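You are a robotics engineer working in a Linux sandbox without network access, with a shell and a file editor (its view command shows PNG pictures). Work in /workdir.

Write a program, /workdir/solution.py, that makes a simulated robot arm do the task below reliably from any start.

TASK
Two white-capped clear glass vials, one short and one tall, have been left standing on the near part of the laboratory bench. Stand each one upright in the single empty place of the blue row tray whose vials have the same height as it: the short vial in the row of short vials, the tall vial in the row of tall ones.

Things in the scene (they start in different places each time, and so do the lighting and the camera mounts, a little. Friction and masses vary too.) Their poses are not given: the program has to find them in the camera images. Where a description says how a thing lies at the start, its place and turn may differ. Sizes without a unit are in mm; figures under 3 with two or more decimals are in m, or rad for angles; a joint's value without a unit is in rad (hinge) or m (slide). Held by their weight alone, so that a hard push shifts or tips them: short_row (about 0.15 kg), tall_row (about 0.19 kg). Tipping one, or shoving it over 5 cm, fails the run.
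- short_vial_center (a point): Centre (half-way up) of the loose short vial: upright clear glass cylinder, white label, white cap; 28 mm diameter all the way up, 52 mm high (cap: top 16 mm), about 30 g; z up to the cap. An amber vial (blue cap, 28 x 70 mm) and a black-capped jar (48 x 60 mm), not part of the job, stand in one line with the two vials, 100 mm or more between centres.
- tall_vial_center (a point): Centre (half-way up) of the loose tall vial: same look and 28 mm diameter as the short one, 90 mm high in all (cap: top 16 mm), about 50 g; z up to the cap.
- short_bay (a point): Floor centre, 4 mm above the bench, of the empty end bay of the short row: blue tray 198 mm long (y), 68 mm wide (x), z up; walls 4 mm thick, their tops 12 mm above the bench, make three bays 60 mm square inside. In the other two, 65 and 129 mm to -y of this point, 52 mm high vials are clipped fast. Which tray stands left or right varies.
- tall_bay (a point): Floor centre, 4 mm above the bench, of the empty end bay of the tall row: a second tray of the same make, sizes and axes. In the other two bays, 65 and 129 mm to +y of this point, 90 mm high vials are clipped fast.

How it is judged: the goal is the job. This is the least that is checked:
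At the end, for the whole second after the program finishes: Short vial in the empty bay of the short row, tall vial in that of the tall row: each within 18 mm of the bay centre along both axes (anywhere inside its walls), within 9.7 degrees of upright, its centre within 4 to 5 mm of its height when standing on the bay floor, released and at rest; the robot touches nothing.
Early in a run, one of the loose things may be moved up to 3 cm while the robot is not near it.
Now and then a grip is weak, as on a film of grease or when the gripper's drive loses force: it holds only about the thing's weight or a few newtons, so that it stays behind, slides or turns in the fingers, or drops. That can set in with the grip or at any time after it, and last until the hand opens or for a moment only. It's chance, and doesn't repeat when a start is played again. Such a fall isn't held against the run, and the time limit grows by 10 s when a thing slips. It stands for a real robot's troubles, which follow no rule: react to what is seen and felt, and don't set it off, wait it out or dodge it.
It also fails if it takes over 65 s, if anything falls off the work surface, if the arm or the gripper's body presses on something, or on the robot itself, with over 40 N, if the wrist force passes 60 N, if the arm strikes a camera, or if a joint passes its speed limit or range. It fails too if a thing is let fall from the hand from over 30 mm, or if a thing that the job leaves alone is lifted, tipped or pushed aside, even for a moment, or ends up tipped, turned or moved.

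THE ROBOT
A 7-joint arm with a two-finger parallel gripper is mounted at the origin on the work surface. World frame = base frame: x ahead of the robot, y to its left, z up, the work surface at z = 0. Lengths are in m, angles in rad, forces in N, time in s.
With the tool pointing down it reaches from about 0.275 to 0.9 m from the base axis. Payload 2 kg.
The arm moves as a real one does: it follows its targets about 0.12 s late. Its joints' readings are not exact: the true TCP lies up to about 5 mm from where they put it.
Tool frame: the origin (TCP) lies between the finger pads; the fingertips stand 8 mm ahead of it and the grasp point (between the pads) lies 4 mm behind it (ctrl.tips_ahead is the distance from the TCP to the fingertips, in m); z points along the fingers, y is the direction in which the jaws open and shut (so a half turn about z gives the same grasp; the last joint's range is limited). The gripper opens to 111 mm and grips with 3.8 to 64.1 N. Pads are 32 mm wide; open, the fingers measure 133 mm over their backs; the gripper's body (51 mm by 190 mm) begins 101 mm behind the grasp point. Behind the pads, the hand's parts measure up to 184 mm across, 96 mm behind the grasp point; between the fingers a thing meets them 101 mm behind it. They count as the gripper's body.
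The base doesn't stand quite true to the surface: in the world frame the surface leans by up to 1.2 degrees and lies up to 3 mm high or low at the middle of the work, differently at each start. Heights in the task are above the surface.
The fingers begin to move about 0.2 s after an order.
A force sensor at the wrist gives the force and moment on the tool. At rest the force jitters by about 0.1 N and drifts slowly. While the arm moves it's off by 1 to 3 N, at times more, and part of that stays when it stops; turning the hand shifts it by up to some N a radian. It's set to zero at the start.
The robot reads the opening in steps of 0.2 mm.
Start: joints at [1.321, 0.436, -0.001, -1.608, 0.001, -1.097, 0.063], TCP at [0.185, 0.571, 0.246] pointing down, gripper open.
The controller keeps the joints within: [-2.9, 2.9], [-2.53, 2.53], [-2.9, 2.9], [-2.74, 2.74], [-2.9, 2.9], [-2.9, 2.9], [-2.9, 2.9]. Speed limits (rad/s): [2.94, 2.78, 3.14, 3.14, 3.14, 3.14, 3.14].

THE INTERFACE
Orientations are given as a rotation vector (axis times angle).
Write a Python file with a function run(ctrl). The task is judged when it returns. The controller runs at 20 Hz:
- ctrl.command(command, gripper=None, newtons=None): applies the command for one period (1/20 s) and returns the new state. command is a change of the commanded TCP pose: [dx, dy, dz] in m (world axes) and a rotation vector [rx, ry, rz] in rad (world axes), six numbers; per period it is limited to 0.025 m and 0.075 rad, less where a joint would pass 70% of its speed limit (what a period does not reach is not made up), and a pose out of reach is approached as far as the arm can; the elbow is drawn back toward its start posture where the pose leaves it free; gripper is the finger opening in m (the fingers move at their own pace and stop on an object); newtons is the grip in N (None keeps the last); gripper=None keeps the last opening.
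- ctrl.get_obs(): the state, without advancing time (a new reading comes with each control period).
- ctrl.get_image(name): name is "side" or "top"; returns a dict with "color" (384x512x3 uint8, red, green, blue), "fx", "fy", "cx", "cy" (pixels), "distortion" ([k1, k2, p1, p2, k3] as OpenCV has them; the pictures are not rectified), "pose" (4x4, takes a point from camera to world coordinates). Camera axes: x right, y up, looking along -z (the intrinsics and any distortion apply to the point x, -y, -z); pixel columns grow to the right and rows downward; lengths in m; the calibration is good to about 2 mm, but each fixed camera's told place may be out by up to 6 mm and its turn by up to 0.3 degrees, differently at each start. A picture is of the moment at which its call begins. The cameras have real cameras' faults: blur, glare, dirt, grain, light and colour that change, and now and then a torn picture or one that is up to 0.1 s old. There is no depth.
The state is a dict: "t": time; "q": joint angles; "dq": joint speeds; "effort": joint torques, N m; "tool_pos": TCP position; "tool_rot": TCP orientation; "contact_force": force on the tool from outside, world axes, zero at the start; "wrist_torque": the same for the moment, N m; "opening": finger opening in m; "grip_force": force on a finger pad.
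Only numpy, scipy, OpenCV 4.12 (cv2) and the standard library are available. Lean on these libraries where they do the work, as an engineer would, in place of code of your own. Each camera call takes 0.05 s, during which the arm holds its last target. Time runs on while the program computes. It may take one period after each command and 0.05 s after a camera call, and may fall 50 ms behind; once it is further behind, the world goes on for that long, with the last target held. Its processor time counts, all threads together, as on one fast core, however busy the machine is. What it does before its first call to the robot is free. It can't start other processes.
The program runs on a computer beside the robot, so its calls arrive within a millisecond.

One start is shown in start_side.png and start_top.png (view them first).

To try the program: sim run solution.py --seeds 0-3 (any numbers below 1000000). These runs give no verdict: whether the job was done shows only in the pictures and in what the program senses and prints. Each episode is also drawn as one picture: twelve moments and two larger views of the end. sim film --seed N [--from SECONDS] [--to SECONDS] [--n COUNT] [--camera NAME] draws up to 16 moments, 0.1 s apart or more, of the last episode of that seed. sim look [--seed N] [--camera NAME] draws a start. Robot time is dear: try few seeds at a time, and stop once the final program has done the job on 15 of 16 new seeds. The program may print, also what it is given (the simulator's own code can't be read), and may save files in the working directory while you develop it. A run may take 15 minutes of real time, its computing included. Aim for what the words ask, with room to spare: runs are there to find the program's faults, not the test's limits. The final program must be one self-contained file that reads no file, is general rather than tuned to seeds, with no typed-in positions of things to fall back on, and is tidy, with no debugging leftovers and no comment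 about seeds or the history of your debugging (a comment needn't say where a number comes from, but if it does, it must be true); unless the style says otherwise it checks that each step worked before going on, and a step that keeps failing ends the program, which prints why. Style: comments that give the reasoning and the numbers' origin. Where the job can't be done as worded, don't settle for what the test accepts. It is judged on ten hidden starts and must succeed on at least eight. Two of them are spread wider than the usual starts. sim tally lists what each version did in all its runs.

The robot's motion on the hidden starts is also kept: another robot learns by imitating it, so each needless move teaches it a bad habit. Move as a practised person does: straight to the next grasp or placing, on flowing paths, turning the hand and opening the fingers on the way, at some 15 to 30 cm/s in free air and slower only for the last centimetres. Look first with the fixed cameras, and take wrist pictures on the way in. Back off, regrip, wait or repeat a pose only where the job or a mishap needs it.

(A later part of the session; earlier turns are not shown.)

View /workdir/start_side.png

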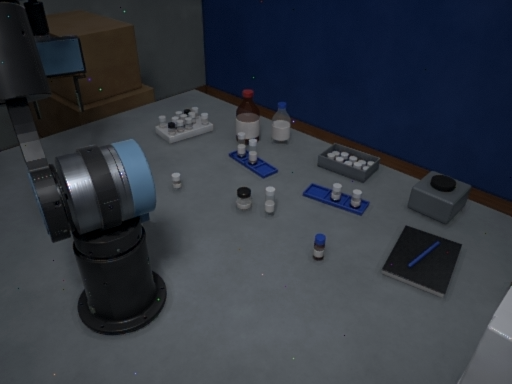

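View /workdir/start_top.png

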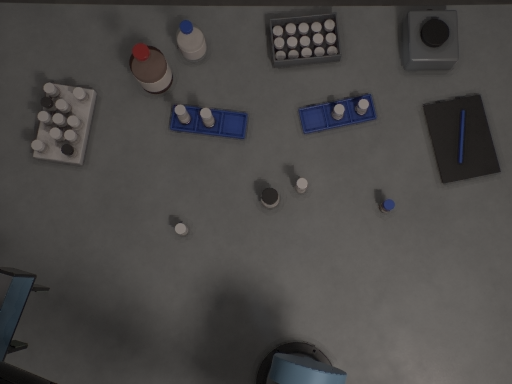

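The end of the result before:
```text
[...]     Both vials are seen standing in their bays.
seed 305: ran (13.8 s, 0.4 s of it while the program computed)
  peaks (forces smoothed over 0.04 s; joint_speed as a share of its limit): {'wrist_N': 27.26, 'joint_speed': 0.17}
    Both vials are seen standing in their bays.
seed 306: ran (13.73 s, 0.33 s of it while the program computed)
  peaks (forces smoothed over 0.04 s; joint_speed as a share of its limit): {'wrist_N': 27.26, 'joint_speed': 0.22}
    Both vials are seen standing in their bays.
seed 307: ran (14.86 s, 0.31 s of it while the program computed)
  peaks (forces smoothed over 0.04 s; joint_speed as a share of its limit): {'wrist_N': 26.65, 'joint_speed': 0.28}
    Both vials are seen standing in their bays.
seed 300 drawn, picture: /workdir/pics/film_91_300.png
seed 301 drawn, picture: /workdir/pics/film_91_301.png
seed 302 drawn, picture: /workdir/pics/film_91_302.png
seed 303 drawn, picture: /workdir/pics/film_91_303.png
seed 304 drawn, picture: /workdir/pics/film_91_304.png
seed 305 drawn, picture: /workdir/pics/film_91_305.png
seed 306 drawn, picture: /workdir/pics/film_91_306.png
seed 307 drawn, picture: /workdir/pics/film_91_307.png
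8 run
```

```bash
cd /workdir && sim run solution.py --seeds 308-315 2>&1 | tail -80
```

```bash
cd /workdir && wc -l solution.py && cat solution.py | head -400
```

```text
seed 308: ran (11.78 s, 0.38 s of it while the program computed)
  peaks (forces smoothed over 0.04 s; joint_speed as a share of its limit): {'wrist_N': 25.28, 'joint_speed': 0.22}
  printed:
    Both vials are seen standing in their bays.
seed 309: ran (15.18 s, 0.38 s of it while the program computed)
  peaks (forces smoothed over 0.04 s; joint_speed as a share of its limit): {'wrist_N': 29.05, 'joint_speed': 0.23}
  printed:
    Both vials are seen standing in their bays.
seed 310: ran (12.55 s, 0.35 s of it while the program computed)
  peaks (forces smoothed over 0.04 s; joint_speed as a share of its limit): {'wrist_N': 29.02, 'joint_speed': 0.19}
  printed:
    Both vials are seen standing in their bays.
seed 311: ran (14.17 s, 0.62 s of it while the program computed)
  peaks (forces smoothed over 0.04 s; joint_speed as a share of its limit): {'wrist_N': 25.44, 'joint_speed': 0.22}
  printed:
    Both vials are seen standing in their bays.
seed 312: ran (15.1 s, 0.4 s of it while the program computed)
  peaks (forces smoothed over 0.04 s; joint_speed as a share of its limit): {'wrist_N': 24.47, 'joint_speed': 0.26}
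  printed:
    Both vials are seen standing in their bays.
seed 313: ran (14.37 s, 0.42 s of it while the program computed)
  peaks (forces smoothed over 0.04 s; joint_speed as a share of its limit): {'wrist_N': 28.54, 'joint_speed': 0.22}
  printed:
    Both vials are seen standing in their bays.
seed 314: ran (13.3 s, 0.35 s of it while the program computed)
  peaks (forces smoothed over 0.04 s; joint_speed as a share of its limit): {'wrist_N': 27.6, 'joint_speed': 0.23}
  printed:
    Both vials are seen standing in their bays.
seed 315: ran (14.72 s, 0.27 s of it while the program computed)
  peaks (forces smoothed over 0.04 s; joint_speed as a share of its limit): {'wrist_N': 26.67, 'joint_speed': 0.23}
  printed:
    Both vials are seen standing in their bays.
seed 308 drawn, picture: /workdir/pics/film_99_308.png
seed 309 drawn, picture: /workdir/pics/film_99_309.png
seed 310 drawn, picture: /workdir/pics/film_99_310.png
seed 311 drawn, picture: /workdir/pics/film_99_311.png
seed 312 drawn, picture: /workdir/pics/film_99_312.png
seed 313 drawn, picture: /workdir/pics/film_99_313.png
seed 314 drawn, picture: /workdir/pics/film_99_314.png
seed 315 drawn, picture: /workdir/pics/film_99_315.png
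8 run
```

```text
1132 solution.py
"""Stand the loose short and tall vials in the empty bays of their row trays.

1. Survey: outlines of known size are matched in both fixed cameras, and the cameras are
   calibrated on the hand.
2. Each vial is fetched along rounded arches. Pictures taken on the way catch what was moved.
3. It is set down by touch and then looked for in its bay. A vial that slipped away is searched
   for and fetched again; a lying one is taken with a leaning hand that then swings it upright.

Units are m, rad, s and N. A hand pose is (x, y, z, yaw, tilt): yaw is the heading of the tool's
x axis, and tilt turns the fingers from straight down toward that heading.
"""
from collections import deque
from contextlib import suppress
from copy import copy

import cv2
import numpy as np
from scipy.optimize import least_squares
from scipy.spatial.distance import cdist
from scipy.spatial.transform import Rotation

cv2.setNumThreads(1)  # processor time counts over all threads, so more would gain nothing

UP = np.array([0.0, 0.0, 1.0])
CAMERAS = ("top", "side")

# Sizes from the task description.
RADIUS, CAP = 0.014, 0.016
HEIGHT = {"short": 0.052, "tall": 0.090}
TRAY_HALF = np.array([0.099, 0.034])  # along and across the row
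TRAY_WALL, TRAY_FLOOR, BAY_PITCH = 0.012, 0.004, 0.0645
BAY_PLAY = 0.016  # (60 mm bay - 28 mm vial) / 2
TIPS, PAD_HALF, FINGER = 0.008, 0.016, 0.011  # tips ahead of the TCP, half width, thickness
PERIOD, LAG = 0.05, 0.12

# What shows of each thing: its colour channel and its opaque bands (cap, label) as (bottom, top,
# radius). Full heights and the white caps are from the task; the rest was read off pictures.
LOOKS = {
    "short": ("white", [(HEIGHT["short"] - CAP, HEIGHT["short"], RADIUS), (0.008, 0.025, 0.0135)]),
    "tall": ("white", [(HEIGHT["tall"] - CAP, HEIGHT["tall"], RADIUS), (0.0145, 0.042, 0.0135)]),
    "amber": ("blue", [(0.054, 0.070, 0.013)]),
    "jar": ("dark", [(0.046, 0.060, 0.021)]),
}
# The blue face of the gripper's body in the tool frame, measured in a close side picture.
HAND_FACE = np.array([[-0.0255, y, z] for y in (-0.0885, 0.0885) for z in (-0.206, -0.1165)])
# Arm dimensions, fitted to logged joint angles and tool poses.
SHOULDER, UPPER_ARM, FOREARM, WRIST_TO_TCP = np.array([0.0, 0.0, 0.308]), 0.528, 0.422, 0.347

# The free part of the bench (x range, y range). Behind it and to its left stand stores, of which
# the tallest, a bottle, measured 0.2 m in the pictures.
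WORK_AREA = np.array([[0.20, 0.76], [-0.50, 0.48]])
STORES_HEIGHT = 0.21

# Height of the TCP above the vial's bottom. The fingertips stay 14 mm or more above the tray's
# walls, and the pads cover the upper half of the vial, so it hangs stably and can slide far.
GRIP_HEIGHT = {"short": 0.030, "tall": 0.048}
GRIP_FORCE = 15.0  # 30 times the tall vial's weight, yet it lets a vial slide before 60 N build up
WIDE, NARROW, TIGHT = 0.070, 0.052, 0.042  # openings: 21 mm beside the vial, or 12 or 7 if need be
YAWS = np.radians(np.arange(-180, 181, 10))
INNER_REACH = 0.33  # the arm's nearest reach of 0.275 m, with room to spare
MAX_TILT = np.radians(65)  # at this tilt the gripper's body is still about 60 mm above the bench
MARGIN = 0.02  # clearance kept in free air; the calibrated cameras are good to about 5 mm
# At this cruising speed a picture's pause can be made up within the controller's 25 mm step.
CRUISE, ACCELERATION, TURN_RATE = 0.25, 0.9, 0.9
# The rise of wrist force that counts as contact. A false one would drop a held vial, so it lies
# well above the sensor's 3 N error in motion; real set-downs measured 15 to 35 N.
TOUCH = 8.0
TRIES = 4


class Failure(Exception):
    """A step cannot be done; the message says why."""


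def unit(v):
    return v / np.linalg.norm(v)


def heading(angle):
    return np.array([np.cos(angle), np.sin(angle), 0.0])


def bearing(point):
    return np.arctan2(point[..., 1], point[..., 0])


def grid(*axes):
    """All combinations of the given coordinates, one per row."""
    return np.stack(np.meshgrid(*axes, indexing="ij"), -1).reshape(-1, len(axes))


def span(half, step):
    n = round(half / step)
    return np.arange(-n, n + 1) * step


def box(half, high, step):
    """Offsets that fill a box: `half` to each side and `high` up and down."""
    return grid(span(half, step), span(half, step), span(high, step))


def square(half, step):
    return box(half, 0.0, step)


# Where a thing may have been moved to: 3 cm, and a little for the error of measurement.
NUDGES = np.array([offset for offset in square(0.034, 0.0015) if np.linalg.norm(offset) < 0.034])


# ---------------------------------------------------------------------------------- things

class Cylinder:
    """A vial or the jar: `place` is the centre of its bottom and `axis` points to its cap."""
    RING = np.array([heading(a)[:2] for a in np.arange(16) * np.pi / 8])

    def __init__(self, kind, place, axis=UP):
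        self.kind, self.place, self.axis = kind, np.array(place, float), axis
        self.channel, self.bands = LOOKS[kind]
        self.height = self.bands[0][1]
        self.radius = 0.024 if kind == "jar" else RADIUS
        self.fit = np.zeros(len(CAMERAS))
        self.patches, self.lookalikes = [], None

    @property
    def centre(self):
        return self.place + self.axis * self.height / 2

    @property
    def top(self):
        return max(self.place[2], self.place[2] + self.axis[2] * self.height) + self.radius * np.hypot(*self.axis[:2])

    @property
    def upright(self):
        return self.axis[2] > 0.99

    def parts(self):
        """The corners of each opaque band."""
        side = unit(np.cross(self.axis, [1.0, 0, 0] if self.axis[2] > 0.9 else UP))
        ring = self.RING @ [side, np.cross(self.axis, side)]
        return [np.vstack([self.place + self.axis * z + ring * r for z in (low, high)])
                for low, high, r in self.bands]

    def spheres(self):
        """Rows of (x, y, z, radius) that stand for the thing in clearance checks."""
        along = np.linspace(0.008, self.height - 0.008, 5)
        return np.c_[self.place + np.outer(along, self.axis), np.full(5, self.radius)]


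class Tray:
    """A row tray: `place` is the centre of its underside and `angle` heads to the empty bay."""
    channel = "blue"

    def __init__(self, place, angle, kind=None):
        self.kind, self.place, self.angle = kind, np.array(place, float), angle
        self.axes = np.array([heading(angle), heading(angle + np.pi / 2), UP])
        self.fit = np.zeros(len(CAMERAS))
        self.patches, self.lookalikes = [], None

    def bay(self, index=1):
        """Floor centre of the empty bay (1), the middle one (0) or the far one (-1)."""
        return self.place + self.axes[0] * BAY_PITCH * index + UP * TRAY_FLOOR

    def clipped(self):
        return [Cylinder(self.kind, self.bay(index)) for index in (0, -1)]

    def outside(self, points):
        """How far points lie outside the tray's footprint (negative within it)."""
        return (np.abs((points - self.place) @ self.axes[:2].T) - TRAY_HALF).max(-1)

    def parts(self):
        return [self.place + grid(*np.outer(TRAY_HALF, [-1, 1]), [0, TRAY_WALL]) @ self.axes]

    def spheres(self):
        (length, width), r = TRAY_HALF - 0.003, TRAY_WALL / 2
        walls = np.vstack([grid(np.linspace(-length, length, 13), [-width, width], [r]),
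                           grid(np.linspace(-length, length, 4), [-width / 2, 0, width / 2], [r])])
        return np.vstack([np.c_[self.place + walls @ self.axes, np.full(len(walls), r)],
                          *(vial.spheres() for vial in self.clipped())])


# ---------------------------------------------------------------------------------- seeing

class Camera:
    """A fixed camera: its told calibration plus a correction (shift, turn) found here."""

    def __init__(self, image):
        self.matrix = np.array([[image["fx"], 0, image["cx"]], [0, image["fy"], image["cy"]], [0, 0, 1]])
        self.distortion = np.array(image["distortion"], float)
        self.told = np.array(image["pose"])
        self.correct(np.zeros(6))

    def correct(self, correction):
        self.place = self.told[:3, 3] + correction[:3]
        self.axes = cv2.Rodrigues(correction[3:])[0] @ self.told[:3, :3] * [1, -1, -1]

    def project(self, points):
        local = (np.reshape(points, (-1, 3)) - self.place) @ self.axes
        return cv2.projectPoints(local, np.zeros(3), np.zeros(3), self.matrix, self.distortion)[0][:, 0]

    def shifts(self, point, offsets):
        """The picture shifts that small world offsets at `point` cause."""
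        pixels = self.project(point + np.vstack([np.zeros(3), 0.01 * np.eye(3)]))
        return (offsets @ (pixels[1:] - pixels[0]) / 0.01).astype(np.float32)


class View:
    """A picture as contrast-normalised edges. Exposure runs from near black to burnt out, so
    things are recognised by their outlines, never by a brightness."""

    def __init__(self, camera, frames):
        self.camera = camera
        frames = [frame.astype(np.float32) for frame in frames]
        picture = frames[0]
        if len(frames) == 3:  # the median of three drops a torn frame and thins the grain
            a, b, c = (frame * float(picture.mean() / frame.mean()) for frame in frames)
            picture = np.maximum(np.minimum(a, b), np.minimum(np.maximum(a, b), c))
        # The bench is grey and fills most of the work area, so it gives the white balance.
        probes = grid(np.linspace(*WORK_AREA[0], 15), np.linspace(*WORK_AREA[1], 25), [0.0])
        self.probes = camera.project(probes).astype(np.float32)[None]
        picture = picture + 4  # keeps the logarithm of black pixels tame
        level = np.median(self.on_bench(picture), axis=0)
        red, green, blue = (plane / float(k) for plane, k in zip(cv2.split(picture), level))
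        grey = (red + green + blue) / 3
        self.white, self.blue, self.green = cv2.log(grey), blue - red, green / grey
        self.fields = {}

    def on_bench(self, plane):
        return cv2.remap(plane, self.probes, None, cv2.INTER_NEAREST, borderMode=cv2.BORDER_REPLICATE)[0]

    def edges(self, channel):
        """The channel's gradient over its local strength, with a floor above the bench's grain.
        For the hand "local" is wide, so that the arm's faint edges next to it count for little."""
        if channel not in self.fields:
            plane = {"white": self.white, "dark": -self.white, "blue": self.blue,
                     "hand": np.maximum(self.blue, 0)}[channel]
            plane = cv2.GaussianBlur(plane, (0, 0), 0.7)
            gx, gy = (cv2.Sobel(plane, cv2.CV_32F, *order, scale=0.125) for order in ((1, 0), (0, 1)))
            power = gx * gx + gy * gy
            floor = 6 * float(np.median(self.on_bench(power))) + 0.003 ** 2
            local = 4 * cv2.blur(power, (41, 41)) if channel == "hand" else cv2.GaussianBlur(power, (0, 0), 1.5)
            strength = cv2.sqrt(local + floor)
            self.fields[channel] = cv2.merge([gx / strength, gy / strength])
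        return self.fields[channel]

    def sample(self, plane, points):
        """The mean of a channel over the pixels that show some world points."""
        return cv2.remap(plane, self.camera.project(points)[None].astype(np.float32), None, cv2.INTER_LINEAR).mean()

    def foot_evidence(self, vial):
        """How much a lying vial looks the way round that it is said to, seen from above.

        The short vial's cap and label are of one size, so its outline can't tell. But bare glass
        sticks out 8 mm beyond the label; it is slightly greener than the bench and, unless the
        picture is burnt out, lighter. In shade the cap is also greener than the label."""
        def mean(plane, low, high):
            strip = grid(np.linspace(low, high, 4), span(0.008, 0.004)) @ [vial.axis, np.cross(vial.axis, UP)]
            return self.sample(plane, vial.place + UP * RADIUS / 2 + strip)

        foot, beyond, cap = (0.002, 0.005), (-0.006, -0.003), (vial.height - CAP + 0.003, vial.height - 0.003)
        contrast = np.clip((mean(self.white, *cap) - mean(self.white, *beyond)) / 0.2, 0, 1)
        step = mean(self.white, *foot) - mean(self.white, *beyond)
        return mean(self.green, *foot) + mean(self.green, *cap) + 0.1 * contrast * step

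    def silhouette(self, things):
        """Mask of the pixels that show the cylinders, their edges included."""
        mask = np.zeros(self.white.shape, np.uint8)
        for thing in things:
            corners = self.camera.project(np.vstack(thing.parts() + [thing.place]))
            cv2.fillConvexPoly(mask, cv2.convexHull(corners.round().astype(np.int32)), 1)
        return cv2.dilate(mask, np.ones((3, 3), np.uint8)) > 0

    def unexplained(self, earlier, gone, known):
        """This view with only the white edges that belong neither to the `known` cylinders nor to
        the background, as an earlier view shows it outside the `gone` ones."""
        now, then = self.edges("white"), earlier.edges("white")
        old = np.clip((now * then).sum(2) / ((now * now).sum(2) + 1e-3), 0, 1)
        old[self.silhouette(gone)] = 0
        old[self.silhouette(known)] = 1
        view = copy(self)
        view.fields = {"white": now * (1 - old)[..., None]}
        return view

    def outline(self, parts):
        """Points and inward normals on the silhouettes of convex parts, the cap first."""
        hulls = [cv2.convexHull(self.camera.project(part).astype(np.float32))[:, 0] for part in parts]
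        points, normals = [], []
        for hull in hulls:
            sides = np.diff(hull, axis=0, append=hull[:1])
            lengths = np.hypot(*sides.T)
            ends = np.cumsum(lengths)
            count = int(min(max(ends[-1] / 2, 16), 70))
            along = (np.arange(count) + 0.5) / count * ends[-1]
            k = np.searchsorted(ends, along)
            tangent = sides[k] / lengths[k, None]
            on = hull[k + 1 - len(hull)] - tangent * (ends[k] - along)[:, None]
            if points:  # the label shows no edge under the cap or within a pixel of it
                shown = [cv2.pointPolygonTest(hulls[0], point, True) < -1 for point in on.tolist()]
                on, tangent = on[shown], tangent[shown]
            points.append(on)
            normals.append(tangent[:, ::-1] * [-1, 1])
        return np.vstack(points).astype(np.float32), np.vstack(normals).astype(np.float32)

    def match(self, channel, parts, shifts):
        """The outline's fit at each picture shift: above 1 when crisp, about 0.5 by chance."""
        points, normals = self.outline(parts)
        u, v = (np.add.outer(shifts[:, k], points[:, k]) for k in (0, 1))
        edges = cv2.remap(self.edges(channel), u, v, cv2.INTER_LINEAR)
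        inward = edges[..., 0] * normals[:, 0] + edges[..., 1] * normals[:, 1]
        if channel == "white":  # against the light, a white side is darker than the bench
            inward = np.maximum(inward, -0.5 * inward)
        return inward.mean(1)

    def sight(self, channel, parts, reach):
        """Pixel of the parts' centre, searched `reach` pixels around the expected one, and the fit."""
        best = np.zeros(2)
        for half, step in ((reach, 0.75), (0.75, 0.15)):
            shifts = (best + square(half, step)[:, :2]).astype(np.float32)
            fit = self.match(channel, parts, shifts)
            best = shifts[fit.argmax()]
        return self.camera.project(np.vstack(parts).mean(0))[0] + best, fit.max()


class Patch:
    """How a thing looked in one view. Even where its outline is faint, this finds it again."""
    REACH = 24  # pixels: a 3 cm move, with some to spare, in either camera

    def __init__(self, view, thing):
        corners = view.camera.project(np.vstack(thing.parts() + [thing.place])).round().astype(np.int32)
        self.corner, self.place = corners.min(0) - 2, thing.place.copy()
        self.size = corners.max(0) + 3 - self.corner
        mask = np.zeros(self.size[::-1], np.float32)
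        cv2.fillConvexPoly(mask, cv2.convexHull(corners - self.corner), 1)
        self.mask = cv2.dilate(mask, np.ones((3, 3), np.uint8))
        self.channels = ("white", "blue") if thing.channel == "blue" else ("white",)
        self.template = self.cut(view, self.corner, self.size) * self.mask[..., None]

    def cut(self, view, corner, size):
        move = np.c_[np.eye(2), -corner]
        return np.dstack([cv2.warpAffine(view.edges(channel), move, size.tolist(), flags=cv2.INTER_NEAREST)
                          for channel in self.channels])

    def likeness(self, view, centre, offsets):
        """Normalised correlation with the thing standing at each offset from `centre`."""
        jump = np.diff(view.camera.project([self.place, centre]), axis=0)[0]
        window = self.cut(view, self.corner + jump.round() - self.REACH, self.size + 2 * self.REACH)
        own = (self.template ** 2).sum() + 1e-6
        # A nearly blank spot is not scaled up to a match.
        energy = np.maximum(cv2.matchTemplate((window ** 2).sum(2), self.mask, cv2.TM_CCORR), 0.7 * own)
        table = cv2.matchTemplate(window, self.template, cv2.TM_CCORR) / np.sqrt(own * energy)
        where = view.camera.shifts(centre, offsets) + jump - jump.round() + self.REACH
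        return cv2.remap(table, where[None].astype(np.float32), None, cv2.INTER_CUBIC)[0]


def likeness(views, patches, centre, offsets):
    return np.array([patch.likeness(view, centre, offsets) for patch, view in zip(patches, views)])


def remember(views, thing):
    """Note how the thing looks, and how much its surroundings already resemble it."""
    thing.patches = [Patch(view, thing) for view in views]
    thing.lookalikes = likeness(views, thing.patches, thing.place, NUDGES)
    return thing


def fits(views, thing, offsets):
    """The thing's fit in each view (rows) when shifted by each world offset (columns)."""
    parts = thing.parts()
    centre = np.vstack(parts).mean(0)
    return np.array([view.match(thing.channel, parts, view.camera.shifts(centre, offsets)) for view in views])


def score(thing):
    return thing.fit.sum()


def shift_to_best(views, thing, offsets):
    fit = fits(views, thing, offsets)
    best = fit.sum(0).argmax()
    thing.place, thing.fit = thing.place + offsets[best], fit[:, best]
    return thing


def settle(views, thing, reach, rise=0.0):
    """Shift the thing to its best fit within `reach` sideways and `rise` up or down."""
    for half, high, step in ((reach, rise, 0.0025), (0.0021, min(rise, 0.0014), 0.0007)):
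        shift_to_best(views, thing, box(half, high, step))
    return thing


def settle_tray(views, tray, reach, turn):
    """As `settle`, also turning the tray by up to `turn`."""
    for offsets, angles in ((square(reach, 0.003), span(turn, 0.04)), (square(0.002, 0.0007), span(0.02, 0.01))):
        tray = max((shift_to_best(views, Tray(tray.place, tray.angle + a, tray.kind), offsets) for a in angles),
                   key=score)
    return tray


def find_trays(top):
    """The two most tray-shaped blue patches in a plan view made from the top picture."""
    step = 0.005
```

```bash
cd /workdir && python3 -c "
import cv2,numpy as np
for name,pre,rng in (('a',91,range(300,304)),('b',91,range(304,308)),('c',99,range(308,312)),('d',99,range(312,316))):
    ims=[cv2.imread(f'pics/film_{pre}_{s}.png')[675:] for s in rng]
    cv2.imwrite(f'/tmp/end_{name}.png',np.vstack(ims))
"; sim tally | tail -20
```

View /tmp/end_a.png

View /tmp/end_b.png

View /tmp/end_c.png

View /tmp/end_d.png

```text
version 1, probe.py: 2 runs, on seeds 0-1; peak wrist force 0 N, highest fall 0 mm, largest shift of a thing to be left alone 0 mm
version 2, probe.py: 50 runs, on seeds 2-15,200-235; peak wrist force 0 N, highest fall 0 mm, largest shift of a thing to be left alone 0 mm
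version 3, probe2.py: 1 runs, on seeds 14; peak wrist force 2 N, highest fall 0 mm, largest shift of a thing to be left alone 0 mm
version 4, dev.py: 19 runs, on seeds 0-8,100-109; peak wrist force 33 N, highest fall 0 mm, largest shift of a thing to be left alone 0 mm
version 5, drop.py: 8 runs, on seeds 9-12; peak wrist force 32 N, highest fall 124 mm, largest shift of a thing to be left alone 0 mm
version 6, lay.py: 3 runs, on seeds 3-5; peak wrist force 29 N, highest fall 0 mm, largest shift of a thing to be left alone 0 mm
version 7, solution.py as it stands: 16 runs, on seeds 300-315; peak wrist force 32 N, highest fall 0 mm, largest shift of a thing to be left alone 0 mm
```

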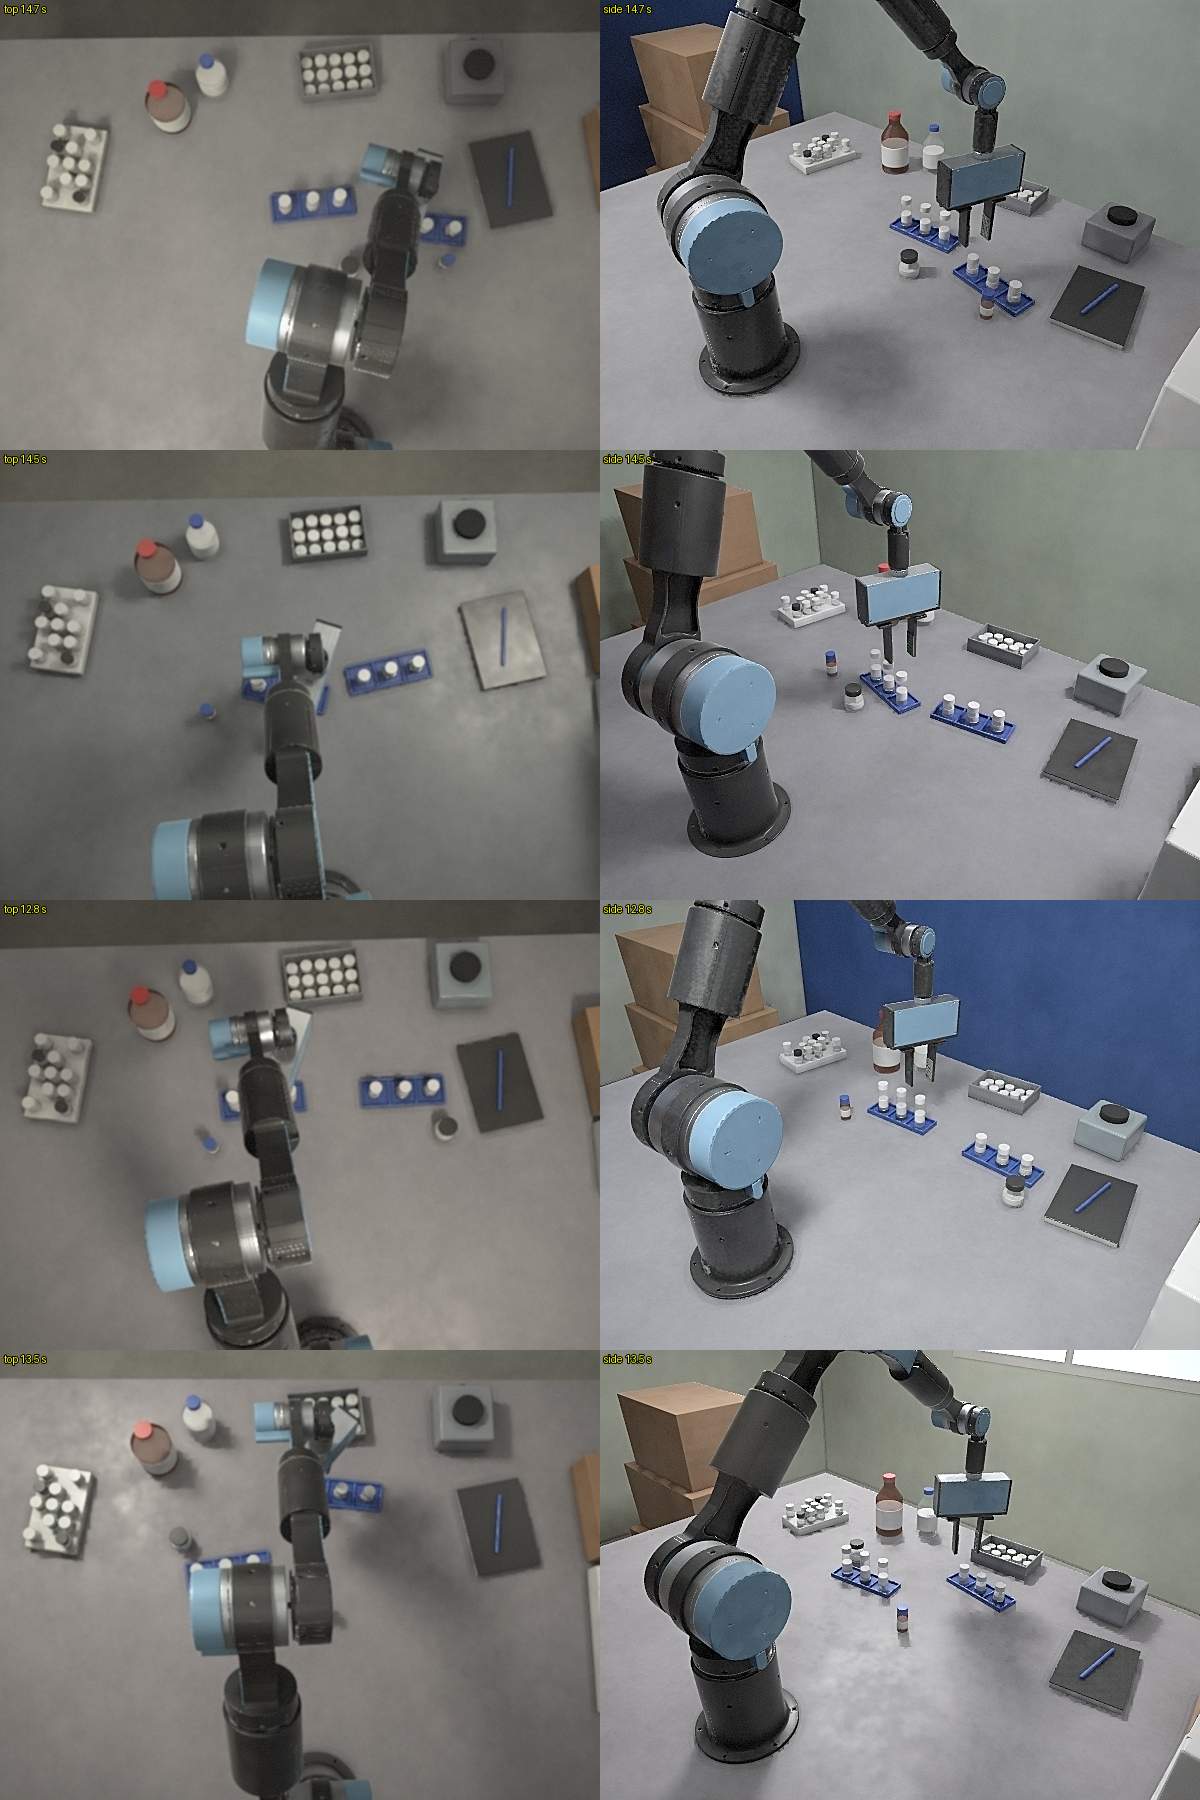

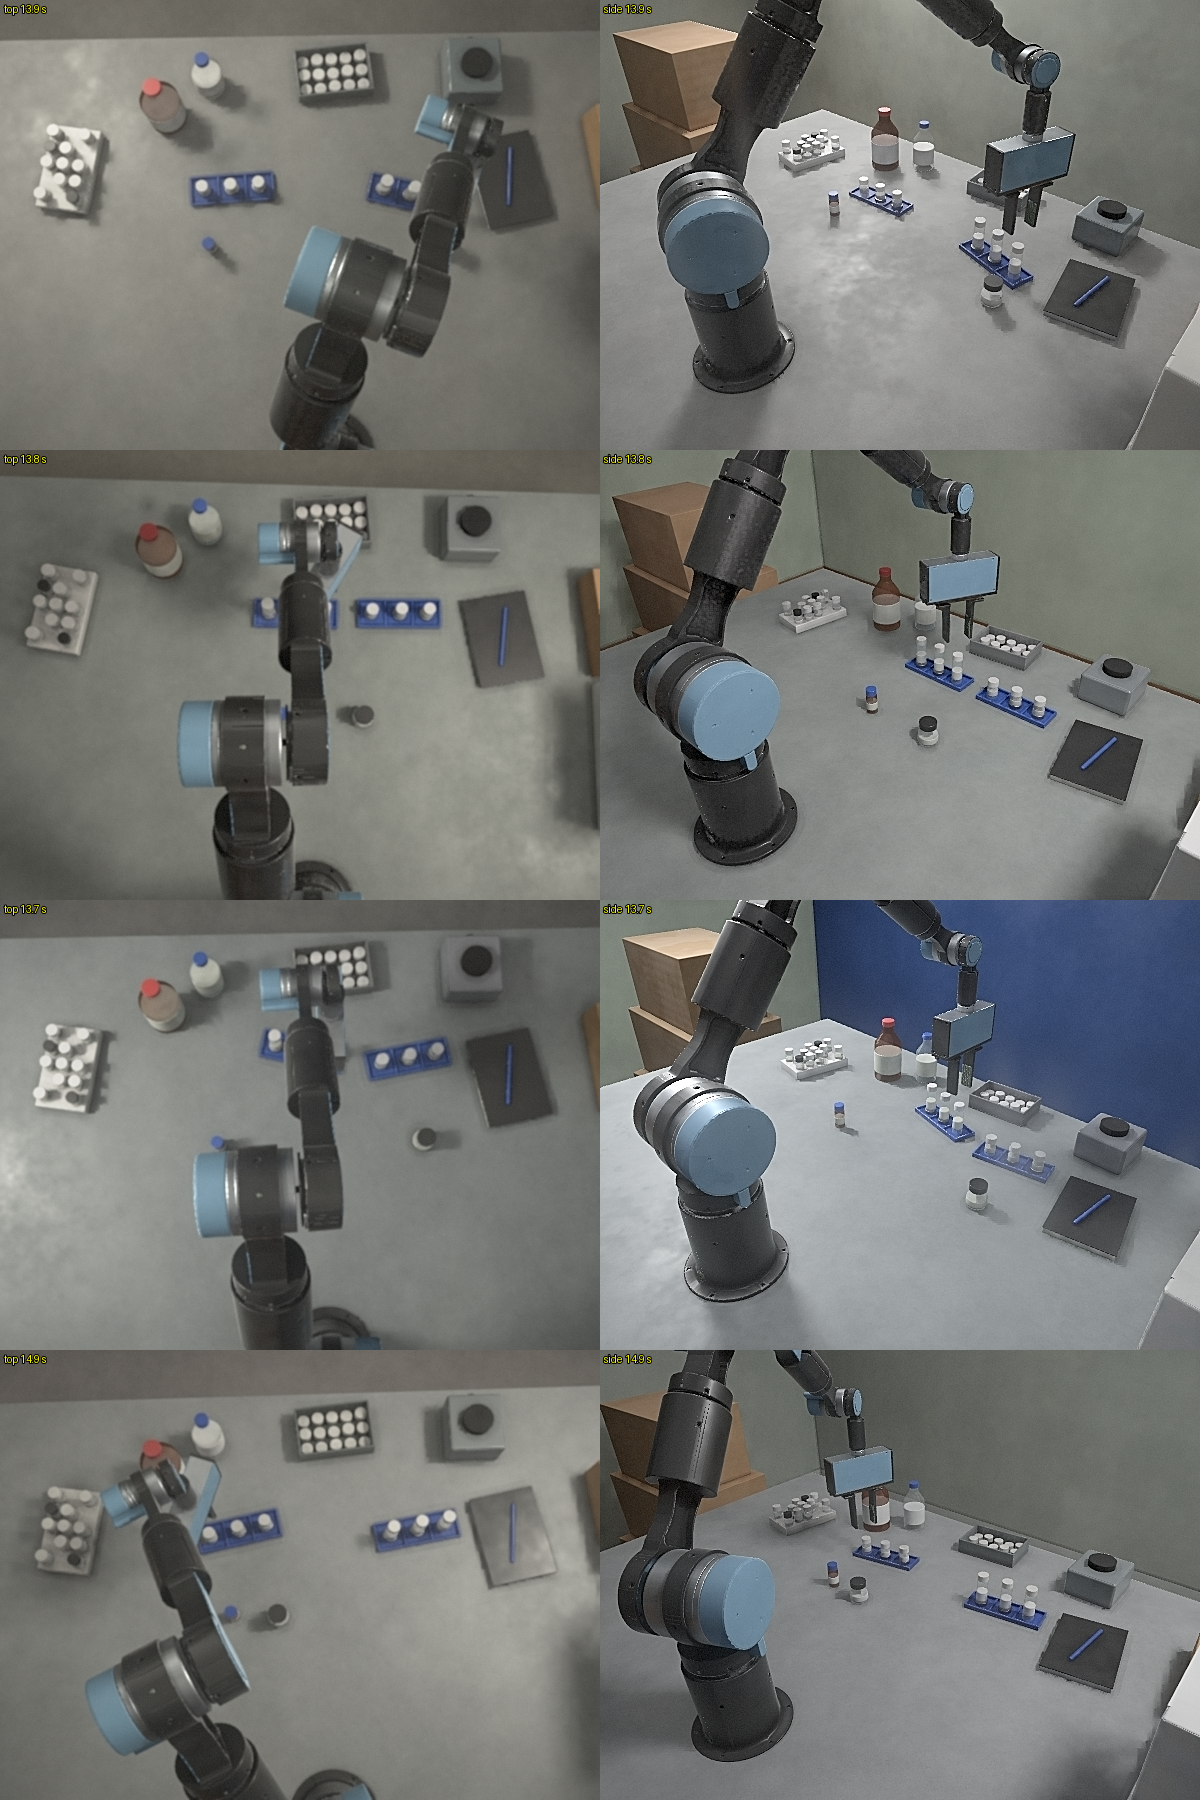

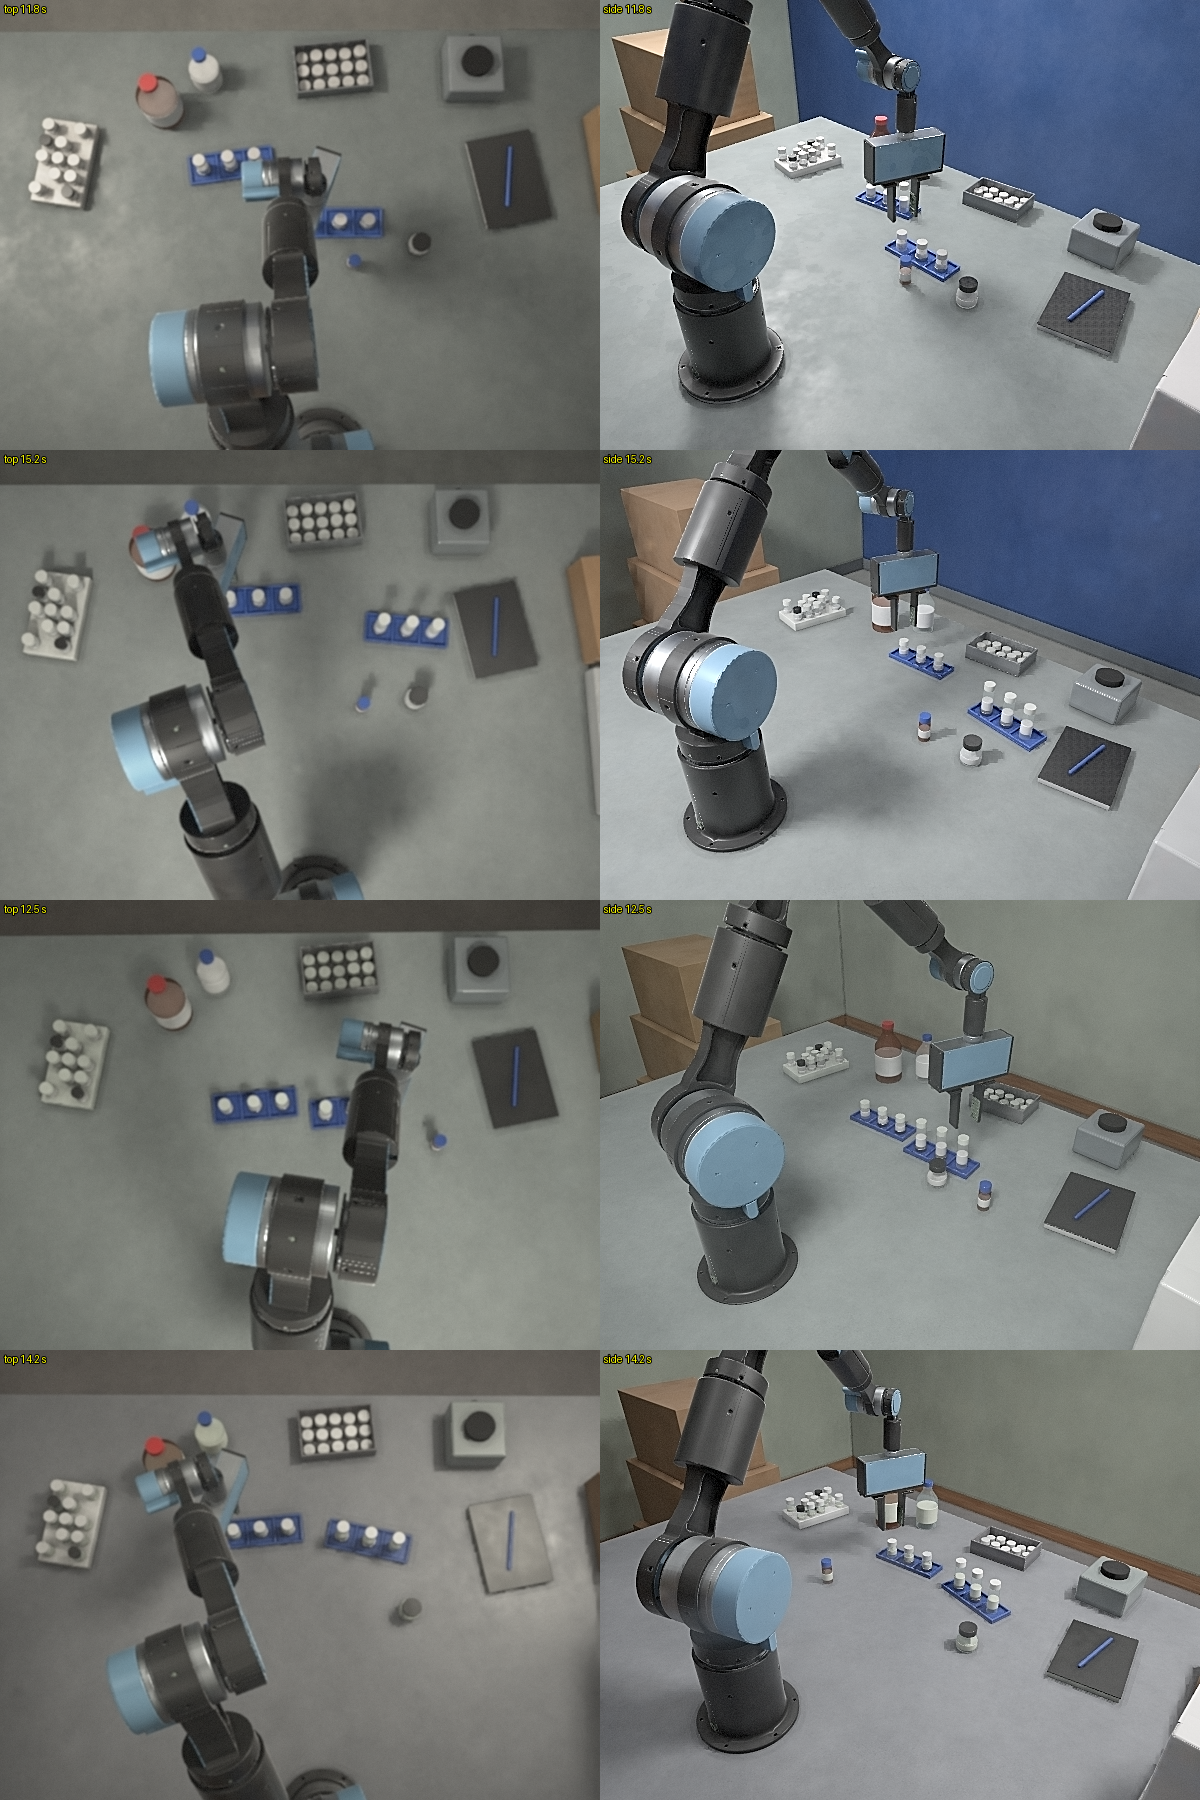

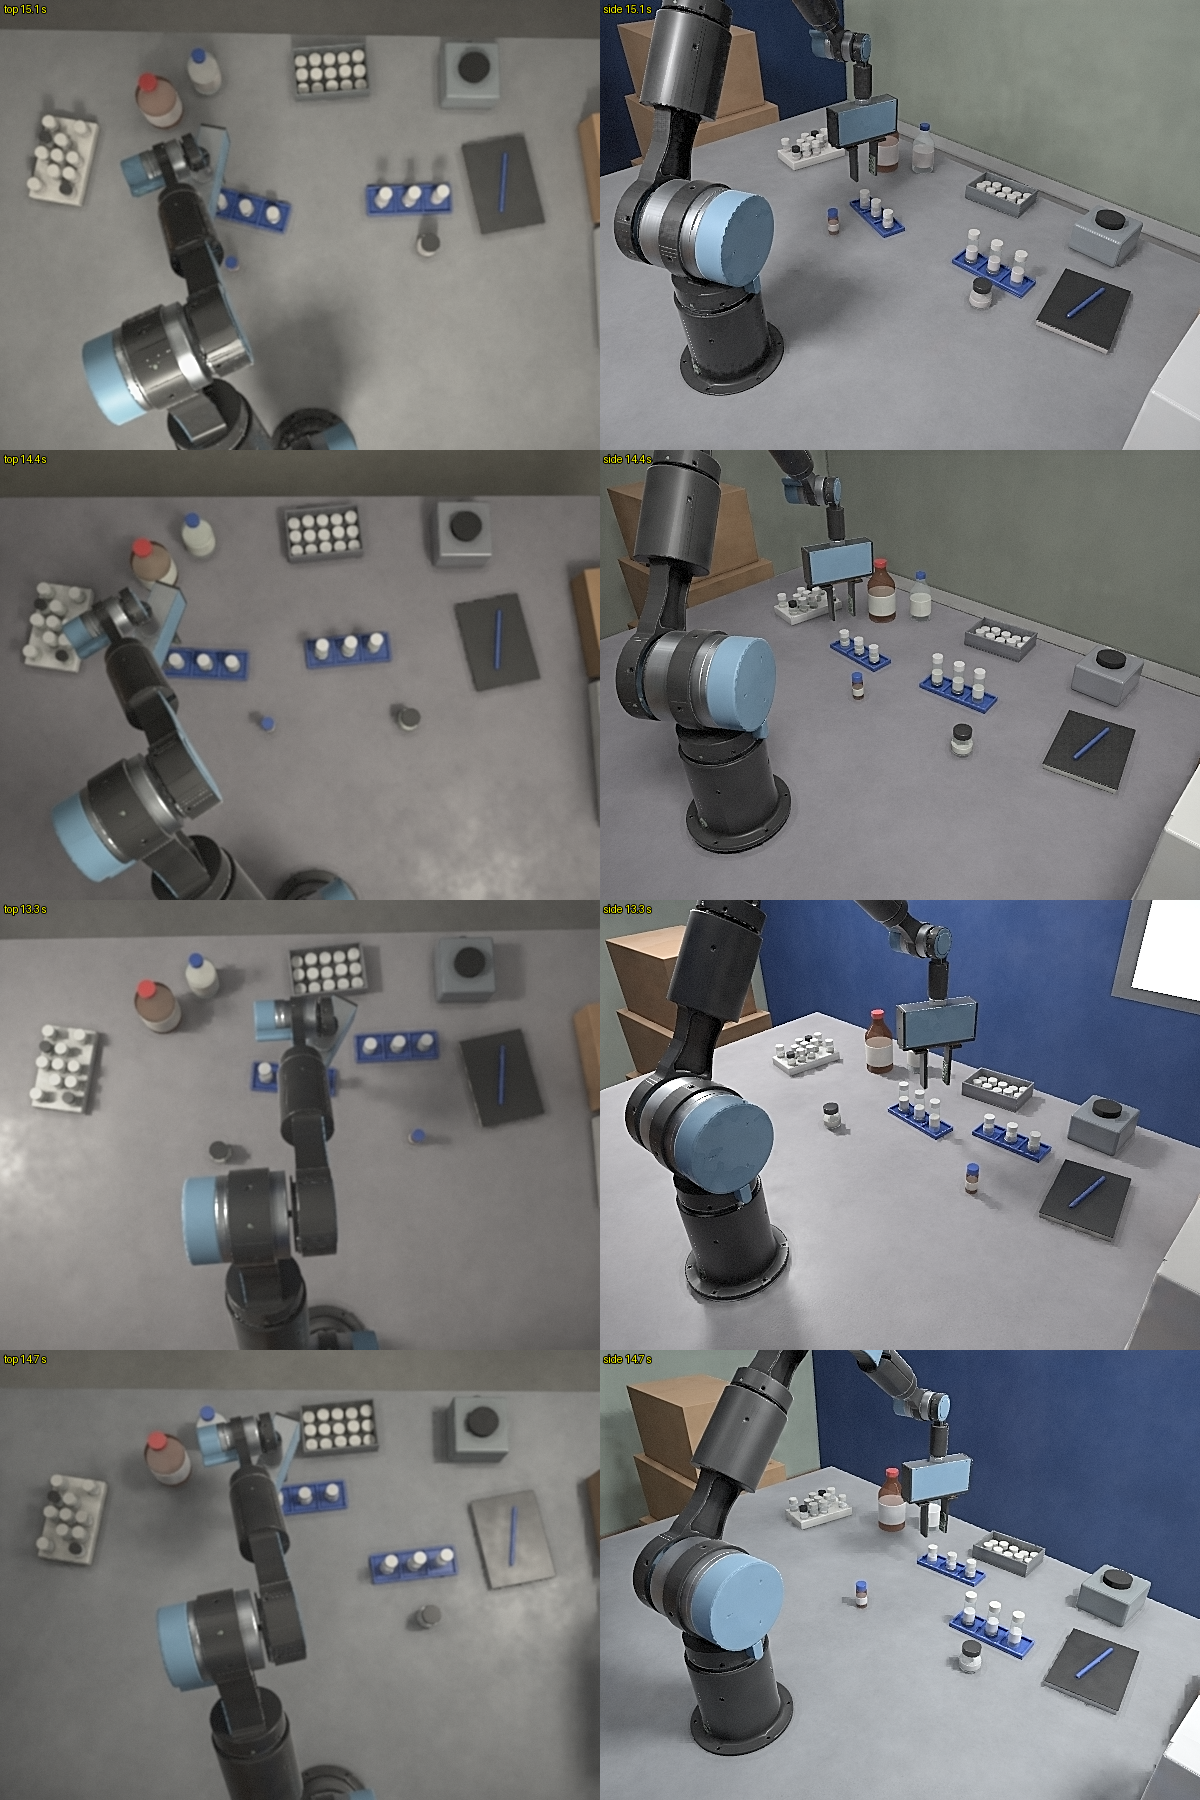

